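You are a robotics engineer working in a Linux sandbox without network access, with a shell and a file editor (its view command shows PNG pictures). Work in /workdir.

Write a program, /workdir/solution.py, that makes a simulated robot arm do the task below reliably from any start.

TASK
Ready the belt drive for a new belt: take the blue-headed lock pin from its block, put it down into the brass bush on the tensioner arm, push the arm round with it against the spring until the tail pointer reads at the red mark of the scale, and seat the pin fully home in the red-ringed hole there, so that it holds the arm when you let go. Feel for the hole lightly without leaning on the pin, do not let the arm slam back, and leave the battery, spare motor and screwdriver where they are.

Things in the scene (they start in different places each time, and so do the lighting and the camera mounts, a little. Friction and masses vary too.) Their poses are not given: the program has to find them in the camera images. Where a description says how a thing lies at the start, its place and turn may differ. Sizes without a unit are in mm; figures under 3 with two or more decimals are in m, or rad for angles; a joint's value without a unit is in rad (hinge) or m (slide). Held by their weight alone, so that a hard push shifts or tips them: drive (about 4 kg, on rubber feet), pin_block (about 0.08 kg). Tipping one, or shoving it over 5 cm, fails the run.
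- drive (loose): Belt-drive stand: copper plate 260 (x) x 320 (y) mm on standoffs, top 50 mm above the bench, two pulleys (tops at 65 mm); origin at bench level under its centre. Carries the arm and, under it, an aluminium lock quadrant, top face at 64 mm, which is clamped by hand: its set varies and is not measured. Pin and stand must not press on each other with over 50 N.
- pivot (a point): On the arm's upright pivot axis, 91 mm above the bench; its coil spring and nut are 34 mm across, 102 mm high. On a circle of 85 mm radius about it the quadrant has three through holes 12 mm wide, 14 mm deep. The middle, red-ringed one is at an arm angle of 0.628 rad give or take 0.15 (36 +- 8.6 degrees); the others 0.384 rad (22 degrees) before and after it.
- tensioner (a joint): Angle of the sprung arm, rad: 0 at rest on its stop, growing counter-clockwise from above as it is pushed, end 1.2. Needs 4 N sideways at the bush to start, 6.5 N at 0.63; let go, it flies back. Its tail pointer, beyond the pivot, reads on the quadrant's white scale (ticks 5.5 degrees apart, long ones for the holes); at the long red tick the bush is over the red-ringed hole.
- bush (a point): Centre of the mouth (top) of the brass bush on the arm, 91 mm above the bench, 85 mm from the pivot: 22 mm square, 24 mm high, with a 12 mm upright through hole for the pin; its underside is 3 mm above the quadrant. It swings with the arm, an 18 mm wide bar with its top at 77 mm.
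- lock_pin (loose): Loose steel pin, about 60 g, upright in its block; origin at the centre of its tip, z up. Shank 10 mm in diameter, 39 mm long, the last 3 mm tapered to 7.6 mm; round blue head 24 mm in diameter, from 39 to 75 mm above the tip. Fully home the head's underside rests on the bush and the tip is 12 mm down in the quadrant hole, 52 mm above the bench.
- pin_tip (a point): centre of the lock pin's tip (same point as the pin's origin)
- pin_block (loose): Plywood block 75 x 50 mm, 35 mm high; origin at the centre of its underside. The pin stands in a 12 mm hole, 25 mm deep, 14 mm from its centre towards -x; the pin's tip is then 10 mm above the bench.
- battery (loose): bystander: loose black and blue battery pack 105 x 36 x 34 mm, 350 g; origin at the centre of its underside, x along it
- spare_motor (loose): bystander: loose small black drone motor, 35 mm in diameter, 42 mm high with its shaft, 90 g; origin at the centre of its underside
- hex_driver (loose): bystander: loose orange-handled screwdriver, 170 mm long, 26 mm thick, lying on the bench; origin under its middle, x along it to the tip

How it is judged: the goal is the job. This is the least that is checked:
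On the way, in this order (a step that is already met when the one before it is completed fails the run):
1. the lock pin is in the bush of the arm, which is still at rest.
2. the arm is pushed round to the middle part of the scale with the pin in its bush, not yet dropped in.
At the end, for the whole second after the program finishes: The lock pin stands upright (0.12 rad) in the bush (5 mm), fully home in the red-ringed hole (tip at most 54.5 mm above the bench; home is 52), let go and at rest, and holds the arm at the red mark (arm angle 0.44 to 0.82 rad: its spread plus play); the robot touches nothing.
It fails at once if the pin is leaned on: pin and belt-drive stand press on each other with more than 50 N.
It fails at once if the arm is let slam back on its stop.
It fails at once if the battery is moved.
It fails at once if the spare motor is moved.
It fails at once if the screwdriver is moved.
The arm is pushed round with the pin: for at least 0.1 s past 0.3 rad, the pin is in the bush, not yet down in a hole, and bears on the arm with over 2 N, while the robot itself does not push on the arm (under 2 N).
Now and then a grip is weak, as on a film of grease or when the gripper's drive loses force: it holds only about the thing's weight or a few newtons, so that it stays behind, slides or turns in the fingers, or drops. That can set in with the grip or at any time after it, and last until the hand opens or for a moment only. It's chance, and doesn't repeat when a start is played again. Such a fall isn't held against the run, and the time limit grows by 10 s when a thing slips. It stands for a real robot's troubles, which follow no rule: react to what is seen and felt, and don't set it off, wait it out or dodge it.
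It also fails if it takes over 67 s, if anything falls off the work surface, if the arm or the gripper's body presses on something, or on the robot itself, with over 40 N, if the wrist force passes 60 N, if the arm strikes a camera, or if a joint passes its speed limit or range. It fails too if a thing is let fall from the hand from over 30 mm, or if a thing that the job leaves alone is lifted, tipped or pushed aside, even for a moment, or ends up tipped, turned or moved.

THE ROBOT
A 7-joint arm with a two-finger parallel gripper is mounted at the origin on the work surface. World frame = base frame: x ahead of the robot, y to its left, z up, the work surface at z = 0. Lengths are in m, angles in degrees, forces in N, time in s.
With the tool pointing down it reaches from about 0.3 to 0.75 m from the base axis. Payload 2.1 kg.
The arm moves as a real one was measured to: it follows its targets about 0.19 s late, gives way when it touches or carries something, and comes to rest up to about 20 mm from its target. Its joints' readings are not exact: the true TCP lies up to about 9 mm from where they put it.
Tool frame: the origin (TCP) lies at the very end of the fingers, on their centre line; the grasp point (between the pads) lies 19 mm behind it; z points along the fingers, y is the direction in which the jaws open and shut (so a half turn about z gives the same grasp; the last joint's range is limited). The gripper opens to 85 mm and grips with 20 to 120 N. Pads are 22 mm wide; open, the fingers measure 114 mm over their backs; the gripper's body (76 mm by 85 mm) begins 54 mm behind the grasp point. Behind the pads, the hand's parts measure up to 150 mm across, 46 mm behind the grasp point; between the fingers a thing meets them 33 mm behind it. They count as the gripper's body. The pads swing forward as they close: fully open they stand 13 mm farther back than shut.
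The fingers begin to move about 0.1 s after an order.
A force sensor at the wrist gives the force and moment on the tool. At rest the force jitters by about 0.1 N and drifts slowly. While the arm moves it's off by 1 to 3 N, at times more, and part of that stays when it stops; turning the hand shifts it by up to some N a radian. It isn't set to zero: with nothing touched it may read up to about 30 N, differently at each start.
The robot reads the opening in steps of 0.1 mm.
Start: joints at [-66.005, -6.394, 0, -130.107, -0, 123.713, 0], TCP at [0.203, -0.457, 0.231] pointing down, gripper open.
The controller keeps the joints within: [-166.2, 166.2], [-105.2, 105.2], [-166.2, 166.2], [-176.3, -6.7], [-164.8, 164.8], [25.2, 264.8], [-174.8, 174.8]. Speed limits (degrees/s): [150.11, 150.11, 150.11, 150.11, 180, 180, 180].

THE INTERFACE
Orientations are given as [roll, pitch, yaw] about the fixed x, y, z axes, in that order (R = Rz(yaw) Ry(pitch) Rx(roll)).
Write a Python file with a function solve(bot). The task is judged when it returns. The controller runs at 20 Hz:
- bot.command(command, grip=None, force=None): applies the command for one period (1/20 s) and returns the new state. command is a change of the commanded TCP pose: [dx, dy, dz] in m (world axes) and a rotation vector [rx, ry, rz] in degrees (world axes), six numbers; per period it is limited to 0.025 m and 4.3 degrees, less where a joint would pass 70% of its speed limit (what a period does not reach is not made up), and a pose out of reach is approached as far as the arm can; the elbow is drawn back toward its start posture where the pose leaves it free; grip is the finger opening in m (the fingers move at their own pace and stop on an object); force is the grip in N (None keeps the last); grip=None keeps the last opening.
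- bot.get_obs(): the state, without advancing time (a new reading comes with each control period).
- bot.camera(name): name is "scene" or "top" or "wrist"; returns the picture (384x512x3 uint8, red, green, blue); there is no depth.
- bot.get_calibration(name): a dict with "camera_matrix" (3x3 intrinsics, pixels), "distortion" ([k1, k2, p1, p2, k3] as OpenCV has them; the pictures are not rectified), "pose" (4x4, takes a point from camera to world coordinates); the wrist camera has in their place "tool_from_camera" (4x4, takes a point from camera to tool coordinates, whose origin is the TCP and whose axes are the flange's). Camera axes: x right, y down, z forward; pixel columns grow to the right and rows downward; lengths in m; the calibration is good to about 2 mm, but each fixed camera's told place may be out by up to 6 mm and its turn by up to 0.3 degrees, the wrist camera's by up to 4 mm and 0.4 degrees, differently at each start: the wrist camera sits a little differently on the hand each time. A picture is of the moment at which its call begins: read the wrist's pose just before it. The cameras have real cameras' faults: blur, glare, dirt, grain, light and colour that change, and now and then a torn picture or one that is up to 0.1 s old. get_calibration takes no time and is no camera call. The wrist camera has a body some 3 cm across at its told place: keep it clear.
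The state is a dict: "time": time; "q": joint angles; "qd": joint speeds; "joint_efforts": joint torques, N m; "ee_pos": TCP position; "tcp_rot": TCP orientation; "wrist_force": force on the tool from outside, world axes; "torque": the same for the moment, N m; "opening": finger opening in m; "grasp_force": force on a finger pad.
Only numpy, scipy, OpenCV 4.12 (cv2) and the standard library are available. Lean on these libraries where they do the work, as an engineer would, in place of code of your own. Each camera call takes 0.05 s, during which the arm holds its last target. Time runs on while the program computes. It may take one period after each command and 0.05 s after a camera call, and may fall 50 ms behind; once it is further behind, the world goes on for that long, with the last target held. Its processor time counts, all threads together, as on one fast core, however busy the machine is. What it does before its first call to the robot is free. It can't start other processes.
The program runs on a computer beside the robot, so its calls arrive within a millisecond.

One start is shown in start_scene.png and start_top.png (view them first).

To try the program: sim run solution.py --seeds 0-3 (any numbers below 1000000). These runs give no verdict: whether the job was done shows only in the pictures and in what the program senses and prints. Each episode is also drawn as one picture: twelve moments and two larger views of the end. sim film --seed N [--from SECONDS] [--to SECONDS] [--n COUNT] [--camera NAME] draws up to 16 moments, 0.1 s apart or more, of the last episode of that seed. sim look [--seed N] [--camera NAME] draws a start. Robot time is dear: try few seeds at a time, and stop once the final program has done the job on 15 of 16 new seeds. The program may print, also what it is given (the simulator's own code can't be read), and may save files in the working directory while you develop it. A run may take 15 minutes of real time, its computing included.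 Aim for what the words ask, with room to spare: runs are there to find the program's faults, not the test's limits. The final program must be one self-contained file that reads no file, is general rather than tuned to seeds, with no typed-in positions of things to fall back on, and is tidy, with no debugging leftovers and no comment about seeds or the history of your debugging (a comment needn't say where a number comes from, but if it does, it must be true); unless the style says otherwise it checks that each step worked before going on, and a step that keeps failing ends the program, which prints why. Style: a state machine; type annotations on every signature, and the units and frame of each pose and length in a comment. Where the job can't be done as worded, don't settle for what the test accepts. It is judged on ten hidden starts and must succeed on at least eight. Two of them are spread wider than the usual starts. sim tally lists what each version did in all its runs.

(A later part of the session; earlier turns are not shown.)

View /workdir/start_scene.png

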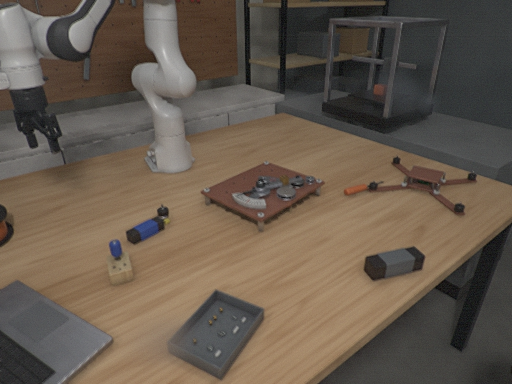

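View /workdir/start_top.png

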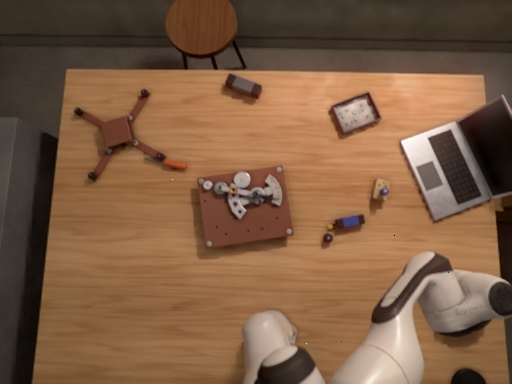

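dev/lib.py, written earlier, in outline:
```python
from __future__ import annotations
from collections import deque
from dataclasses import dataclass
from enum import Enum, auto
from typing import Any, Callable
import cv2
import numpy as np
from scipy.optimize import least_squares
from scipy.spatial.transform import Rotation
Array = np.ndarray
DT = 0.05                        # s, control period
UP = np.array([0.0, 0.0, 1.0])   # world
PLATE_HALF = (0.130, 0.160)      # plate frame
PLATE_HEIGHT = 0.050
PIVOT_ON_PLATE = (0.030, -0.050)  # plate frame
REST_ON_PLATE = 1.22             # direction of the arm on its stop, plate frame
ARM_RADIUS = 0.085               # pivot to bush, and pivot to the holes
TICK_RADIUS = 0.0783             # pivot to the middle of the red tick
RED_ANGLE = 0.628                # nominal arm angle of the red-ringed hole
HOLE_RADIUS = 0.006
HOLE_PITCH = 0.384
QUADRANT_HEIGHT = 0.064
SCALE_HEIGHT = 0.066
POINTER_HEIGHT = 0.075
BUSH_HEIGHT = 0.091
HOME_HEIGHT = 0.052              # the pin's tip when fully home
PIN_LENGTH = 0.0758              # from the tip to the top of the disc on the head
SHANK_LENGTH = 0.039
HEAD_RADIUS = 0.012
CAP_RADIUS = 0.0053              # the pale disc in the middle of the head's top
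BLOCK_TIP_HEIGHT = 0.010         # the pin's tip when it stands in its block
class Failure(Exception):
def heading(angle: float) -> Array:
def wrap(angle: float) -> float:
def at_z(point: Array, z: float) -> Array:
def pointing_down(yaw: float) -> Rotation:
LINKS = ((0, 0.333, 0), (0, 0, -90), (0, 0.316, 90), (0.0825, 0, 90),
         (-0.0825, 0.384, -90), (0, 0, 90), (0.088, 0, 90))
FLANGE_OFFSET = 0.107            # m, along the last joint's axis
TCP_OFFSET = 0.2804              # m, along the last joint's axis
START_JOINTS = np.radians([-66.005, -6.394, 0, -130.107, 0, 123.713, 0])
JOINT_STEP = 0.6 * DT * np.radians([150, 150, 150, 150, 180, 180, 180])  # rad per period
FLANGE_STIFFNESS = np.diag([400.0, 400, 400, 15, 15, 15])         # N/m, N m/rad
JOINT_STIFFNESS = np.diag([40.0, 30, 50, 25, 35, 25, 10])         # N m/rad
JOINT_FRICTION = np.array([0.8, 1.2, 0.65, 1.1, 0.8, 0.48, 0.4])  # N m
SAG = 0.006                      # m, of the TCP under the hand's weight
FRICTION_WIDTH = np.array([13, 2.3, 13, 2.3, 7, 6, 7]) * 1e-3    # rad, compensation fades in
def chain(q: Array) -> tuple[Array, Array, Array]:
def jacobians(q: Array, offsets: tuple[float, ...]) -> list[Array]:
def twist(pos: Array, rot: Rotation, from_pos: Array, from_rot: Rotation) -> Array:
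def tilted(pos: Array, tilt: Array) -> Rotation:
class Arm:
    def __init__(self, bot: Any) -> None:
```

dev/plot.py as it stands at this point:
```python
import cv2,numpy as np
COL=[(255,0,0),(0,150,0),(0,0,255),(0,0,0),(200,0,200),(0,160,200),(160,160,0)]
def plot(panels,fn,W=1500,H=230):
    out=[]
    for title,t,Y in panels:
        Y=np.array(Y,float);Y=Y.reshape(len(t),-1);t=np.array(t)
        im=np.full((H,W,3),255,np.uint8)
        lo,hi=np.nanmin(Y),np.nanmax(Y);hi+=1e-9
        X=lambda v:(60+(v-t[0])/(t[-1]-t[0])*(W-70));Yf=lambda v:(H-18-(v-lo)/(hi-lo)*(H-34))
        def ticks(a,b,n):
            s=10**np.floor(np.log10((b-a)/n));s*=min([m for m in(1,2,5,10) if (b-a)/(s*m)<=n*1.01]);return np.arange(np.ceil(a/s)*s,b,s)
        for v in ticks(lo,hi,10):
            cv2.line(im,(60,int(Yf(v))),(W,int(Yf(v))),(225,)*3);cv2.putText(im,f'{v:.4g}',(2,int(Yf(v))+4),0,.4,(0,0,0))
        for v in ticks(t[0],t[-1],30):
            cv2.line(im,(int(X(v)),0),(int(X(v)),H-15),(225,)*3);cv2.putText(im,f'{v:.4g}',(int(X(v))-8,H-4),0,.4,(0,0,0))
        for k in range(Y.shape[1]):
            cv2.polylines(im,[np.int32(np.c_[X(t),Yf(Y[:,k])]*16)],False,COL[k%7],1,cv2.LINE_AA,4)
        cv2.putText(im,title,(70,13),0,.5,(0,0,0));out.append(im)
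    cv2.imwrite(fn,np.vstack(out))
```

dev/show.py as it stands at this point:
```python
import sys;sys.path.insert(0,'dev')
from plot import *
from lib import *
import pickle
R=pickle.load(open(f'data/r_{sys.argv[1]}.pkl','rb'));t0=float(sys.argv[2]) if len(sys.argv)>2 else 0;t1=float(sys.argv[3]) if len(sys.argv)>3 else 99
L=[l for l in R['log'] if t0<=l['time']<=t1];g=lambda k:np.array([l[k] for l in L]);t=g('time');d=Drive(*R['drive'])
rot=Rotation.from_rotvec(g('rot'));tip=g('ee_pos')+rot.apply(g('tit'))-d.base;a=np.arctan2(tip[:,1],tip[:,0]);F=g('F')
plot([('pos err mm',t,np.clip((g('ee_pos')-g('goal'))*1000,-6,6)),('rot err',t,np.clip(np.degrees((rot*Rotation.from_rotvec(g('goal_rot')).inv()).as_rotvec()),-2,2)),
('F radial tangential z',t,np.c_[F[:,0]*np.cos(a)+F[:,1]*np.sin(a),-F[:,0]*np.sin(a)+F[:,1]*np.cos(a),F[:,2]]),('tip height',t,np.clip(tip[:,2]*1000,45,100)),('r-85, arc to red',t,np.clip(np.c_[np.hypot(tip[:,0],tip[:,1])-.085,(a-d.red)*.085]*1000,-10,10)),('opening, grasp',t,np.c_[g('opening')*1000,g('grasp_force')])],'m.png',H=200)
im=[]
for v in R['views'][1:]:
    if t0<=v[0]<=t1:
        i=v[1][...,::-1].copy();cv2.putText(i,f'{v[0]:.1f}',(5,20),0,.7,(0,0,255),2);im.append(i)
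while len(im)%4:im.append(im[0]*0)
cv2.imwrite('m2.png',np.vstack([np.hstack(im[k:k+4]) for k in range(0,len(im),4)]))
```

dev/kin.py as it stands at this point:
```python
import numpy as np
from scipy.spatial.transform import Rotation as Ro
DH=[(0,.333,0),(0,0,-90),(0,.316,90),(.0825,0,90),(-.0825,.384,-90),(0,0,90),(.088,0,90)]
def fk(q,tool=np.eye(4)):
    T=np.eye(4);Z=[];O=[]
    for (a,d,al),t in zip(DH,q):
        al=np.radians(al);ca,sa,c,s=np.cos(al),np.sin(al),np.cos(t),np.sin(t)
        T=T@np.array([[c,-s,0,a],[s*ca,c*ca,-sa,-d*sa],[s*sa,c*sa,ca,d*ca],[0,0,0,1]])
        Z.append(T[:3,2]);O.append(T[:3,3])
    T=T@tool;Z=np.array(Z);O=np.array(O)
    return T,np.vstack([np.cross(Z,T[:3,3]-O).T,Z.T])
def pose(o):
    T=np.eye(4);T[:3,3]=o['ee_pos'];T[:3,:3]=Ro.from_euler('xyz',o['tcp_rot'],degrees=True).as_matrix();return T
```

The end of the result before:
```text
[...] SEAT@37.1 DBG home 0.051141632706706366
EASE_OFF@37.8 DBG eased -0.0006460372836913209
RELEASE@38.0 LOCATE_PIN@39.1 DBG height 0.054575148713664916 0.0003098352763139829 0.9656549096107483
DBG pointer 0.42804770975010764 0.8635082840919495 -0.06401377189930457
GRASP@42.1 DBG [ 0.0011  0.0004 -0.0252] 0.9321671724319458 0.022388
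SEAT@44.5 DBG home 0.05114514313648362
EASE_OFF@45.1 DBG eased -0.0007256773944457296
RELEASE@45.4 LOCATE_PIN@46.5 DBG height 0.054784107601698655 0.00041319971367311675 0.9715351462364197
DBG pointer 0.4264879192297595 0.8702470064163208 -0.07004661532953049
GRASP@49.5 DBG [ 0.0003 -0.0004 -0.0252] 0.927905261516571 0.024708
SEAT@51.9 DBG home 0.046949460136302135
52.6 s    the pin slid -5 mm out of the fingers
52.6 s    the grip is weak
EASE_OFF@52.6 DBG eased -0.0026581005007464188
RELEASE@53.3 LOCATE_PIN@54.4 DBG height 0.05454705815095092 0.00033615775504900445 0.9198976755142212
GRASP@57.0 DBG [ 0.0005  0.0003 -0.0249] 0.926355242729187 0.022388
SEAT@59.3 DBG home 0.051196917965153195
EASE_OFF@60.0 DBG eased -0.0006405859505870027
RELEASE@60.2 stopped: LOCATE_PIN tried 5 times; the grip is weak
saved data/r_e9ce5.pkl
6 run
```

```bash
cd /workdir; cat > dev/t6.py <<'E'
import sys;sys.path.insert(0,'dev')
from lib import *
from plot import *
import pickle
pn=[];ims=[]
for n in '7f4e4 42bea 67577 f4646 aa24b e9ce5'.split():
    R=pickle.load(open(f'data/r_{n}.pkl','rb'));L=R['log'];g=lambda k:np.array([l[k] for l in L]);d=Drive(*R['drive'])
    if n not in('7f4e4','67577'):pn.append((n+' grasp_force, opening, Fz*3',g('time'),np.c_[g('grasp_force'),np.clip(g('opening')*1e3,0,30),g('F')[:,2]*3]))
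    v=[v for v in R['views'][1:] if v[3][2,3]>.17 and np.linalg.norm(v[3][:2,3]-d.point(d.red,0)[:2])<.012][-1];v=View(v[1].astype('f4'),*v[2:5])
    ims.append(v.plan(d.point(d.red,.075,-.05),d.red,.05,.00033)[...,::-1])
plot(pn,'m.png',H=250);cv2.imwrite('m2.png',np.hstack(ims).astype('u1'))
E
python3 dev/t6.py
```

View /workdir/m.png

View /workdir/m2.png

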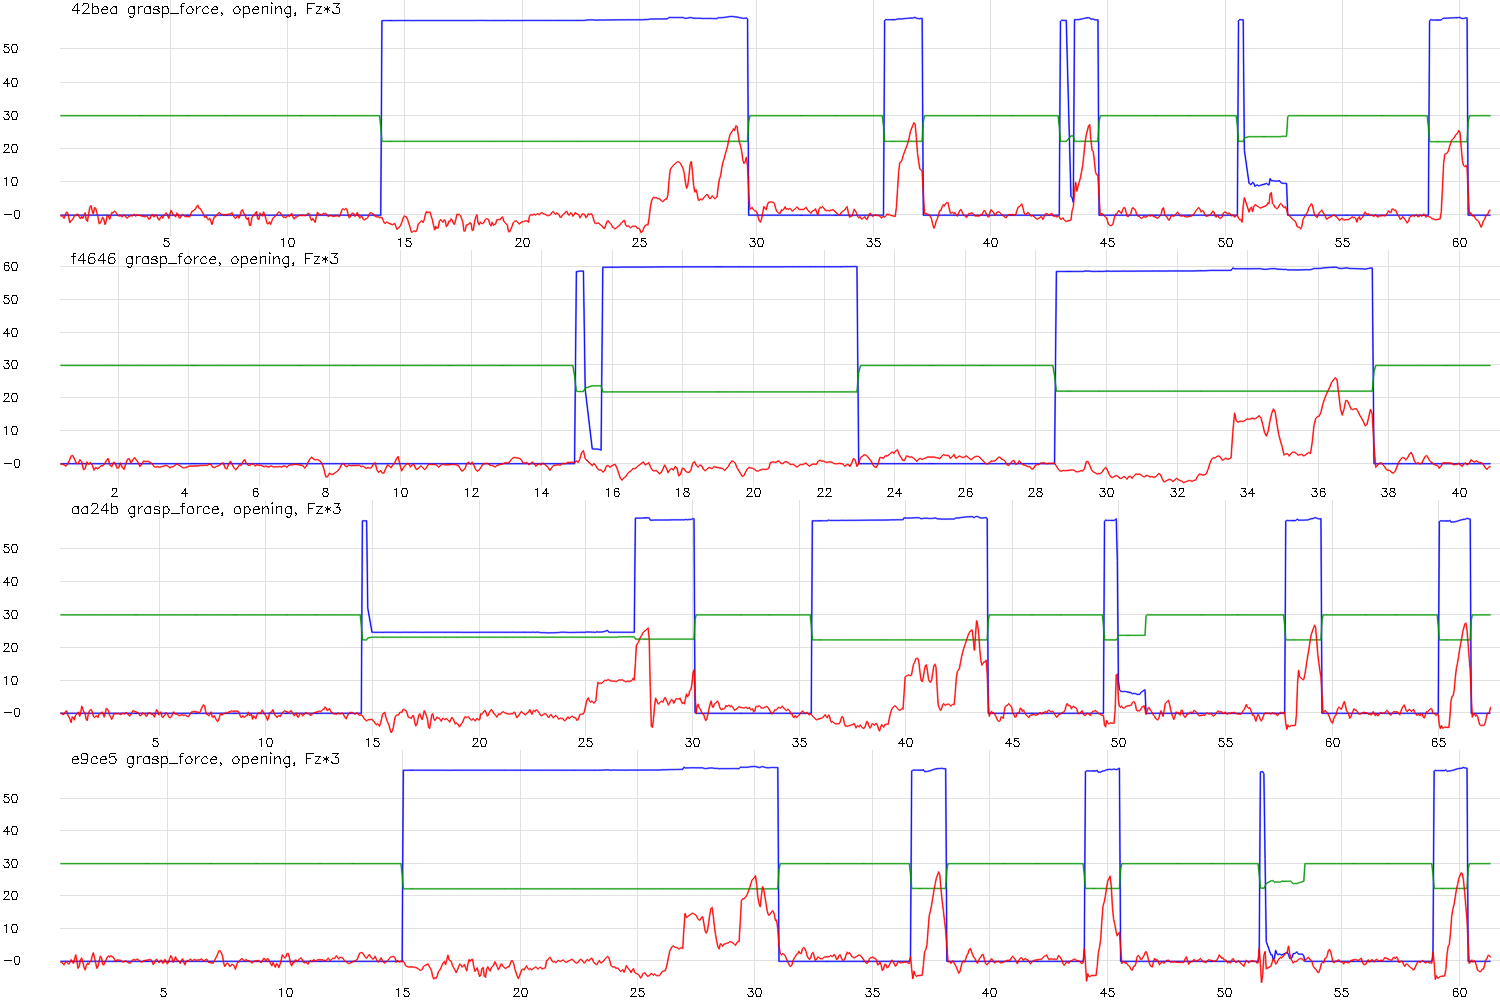

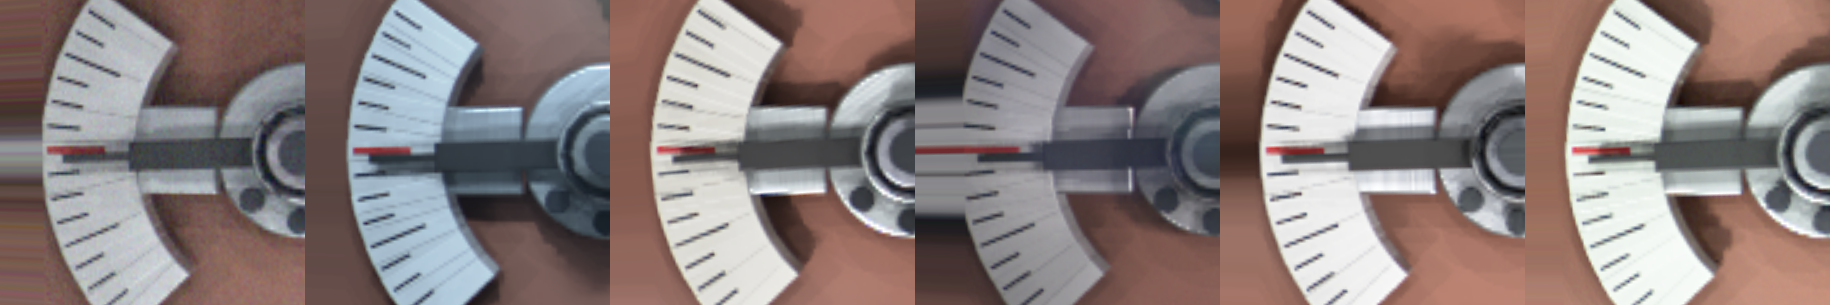

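```bash
cd /workdir; python3 dev/show.py aa24b 24 40
```

View /workdir/m.png

View /workdir/m2.png

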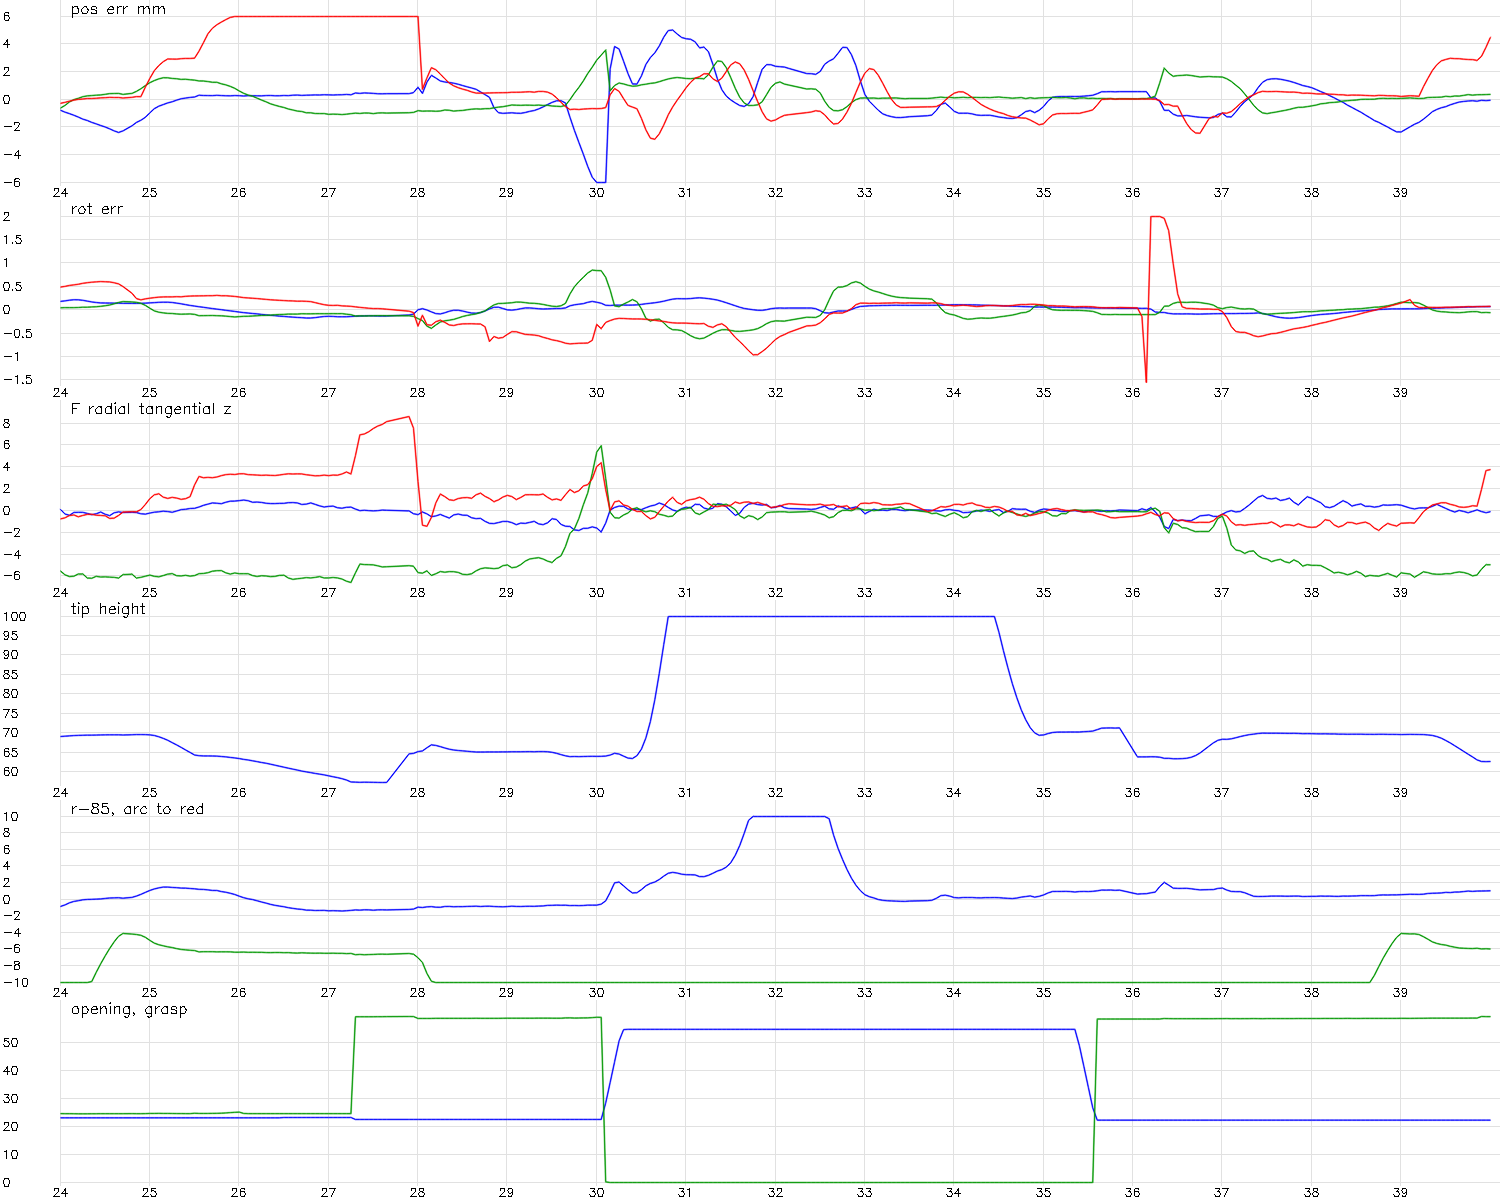

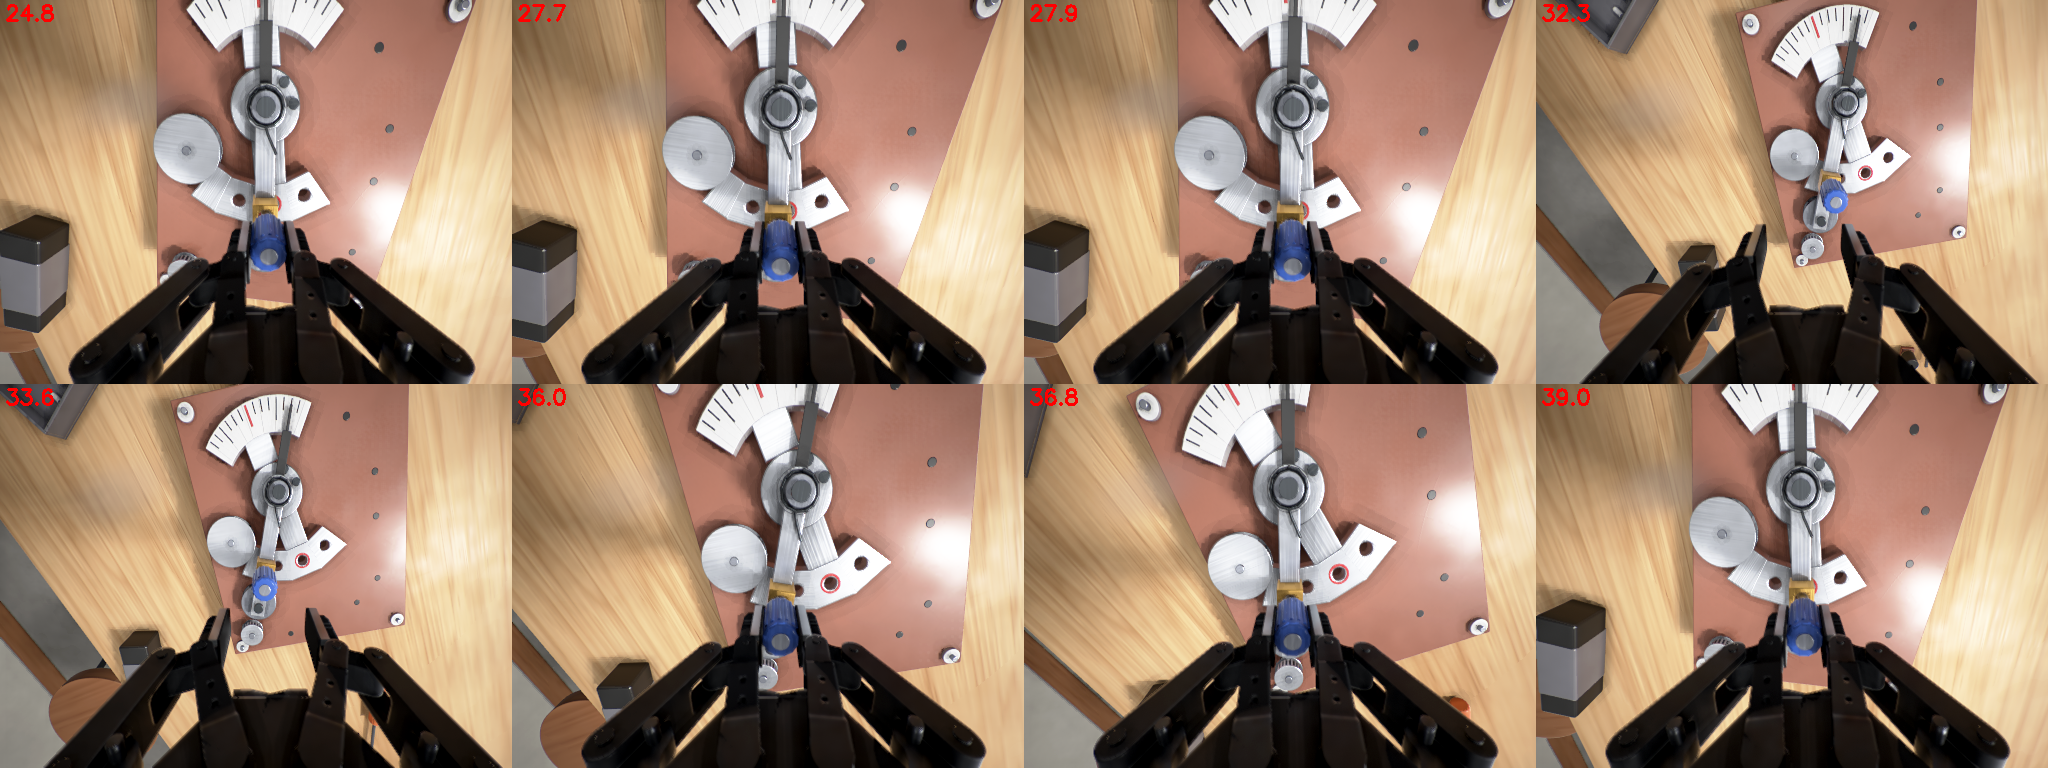

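```bash
cd /workdir; cat > dev/t7.py <<'E'
import sys;sys.path.insert(0,'dev')
from lib import *
from kin import fk
import pickle
np.set_printoptions(precision=2,suppress=True,linewidth=170)
TL=np.eye(4);TL[2,3]=.2804;O=[]
from scipy.optimize import fsolve
for n in '7f4e4 42bea 67577 f4646 aa24b e9ce5'.split():
    R=pickle.load(open(f'data/r_{n}.pkl','rb'));V=[View(v[1].astype('f4'),*v[2:5]) for v in R['views']];d=Drive(*R['drive']);S=[]
    for k in (1,2,3):S+=[(k,i,px) for _,i,px in sight_marks(V[k],d,.012)]
    c=at_z(V[5].tool[:3,3],d.base[2]+.0858)
    for k in (4,5):p,s=find_cap(V[k],c,.03);S.append((k,3,V[k].project(p)))
    Q={}
    for k in range(1,6):
        q=np.radians(R['views'][k][5]['q']);T,J=fk(q,TL);Q[k]=q+np.linalg.pinv(J)@np.r_[V[k].tool[:3,3]-T[:3,3],0,0,0]
    O.append((d.base,d.rest,d.red,p,V[1].matrix,V[1].mount,Q,S))
def res(x,pg):
    g=x[:14];r=[];pr=[]
    for o,y in zip(O,x[14:].reshape(len(O),-1)):
        base,rest,red,c0,K,M0,Q,S=o;d=Drive(base+y[:3],rest+y[3],red+y[4])
        P=[d.point(d.red,.064),d.point(d.red,.066+g[8],-.0783-g[7]),d.point(d.rest,.091+g[10],.085+g[11]),np.r_[c0[:2]+y[5:7],d.base[2]+.0858+g[9]]]
        M=M0.copy();M[:2,3]+=y[7:9];M[:3,:3]=Rotation.from_rotvec(y[9:12]).as_matrix()@M[:3,:3];K=K.copy();K[0,0]*=1+g[12];K[1,1]*=1+g[13]
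        T={k:fk(q+g[:7]+y[12:19],TL)[0] for k,q in Q.items()}
        for k,i,px in S:r+=list((View(None,K,T[k],M).project(P[i])-px)/.15)
        pr+=list(y[7:9]/.0023)+list(y[9:12]/.004)+list(y[12:19]/.002)+[y[2]/.004]
    return np.r_[r,pr,g[:7]/.02,g[7:]/pg]
for pg in ([.005]*5+[1e-6]*2,[.005]*7,[.005,.005,.005,1e-6,1e-6,1e-6,1e-6]):
    f=least_squares(res,np.zeros(14+19*len(O)),args=(np.array(pg),),method='lm');n=sum(len(o[7]) for o in O)*2
    print('cost',f.cost,'rms',np.std(f.fun[:n])*.15,f.x[:7]*1000,'tick r,h cap h, bush h,r, fx fy',f.x[7:14]*1e3);print(f.x[14:].reshape(len(O),-1)[:,2]*1000, (f.fun[:n].reshape(6,-1)*.15).mean(0))
E
python3 dev/t7.py
```

```text
cost 24.98314692360574 rms 0.07479108844411456 [-0.    3.11  5.87 -1.82 16.54 -3.11  2.03] tick r,h cap h, bush h,r, fx fy [-0.25 -3.41 -0.81 -1.28 -0.12 -0.    0.  ]
[-0.32  0.12  0.39 -0.63 -0.05 -0.04] [ 0.02  0.05 -0.03  0.04  0.01 -0.09  0.03  0.03 -0.06  0.03  0.02 -0.07  0.01 -0.06  0.07 -0.01 -0.08  0.07  0.    0.01 -0.   -0.01]
cost 24.610539447824344 rms 0.07416024186460607 [ 0.    2.22  4.41 -3.08 16.68 -2.54  2.09] tick r,h cap h, bush h,r, fx fy [-0.12 -3.74 -0.74 -1.4  -0.08 -1.3  -0.54]
[-0.16  0.25  0.5  -0.4   0.1   0.11] [ 0.01  0.04  0.    0.04 -0.   -0.08  0.03  0.04 -0.07  0.01  0.02 -0.06  0.01 -0.05  0.07 -0.02 -0.08  0.07  0.    0.01 -0.   -0.01]
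cost 48.620702433386384 rms 0.11043825616549674 [ 0.    6.45  1.63 10.17 17.31 -5.3  -0.15] tick r,h cap h, bush h,r, fx fy [ 1.01 -2.06  2.34 -0.   -0.    0.   -0.  ]
[-0.03 -0.65  0.75 -0.67  0.07 -0.01] [-0.04 -0.03 -0.07  0.08  0.12 -0.04  0.03  0.02 -0.05 -0.06  0.04  0.1  -0.11 -0.24  0.16  0.02 -0.1   0.15 -0.    0.    0.   -0.  ]
```

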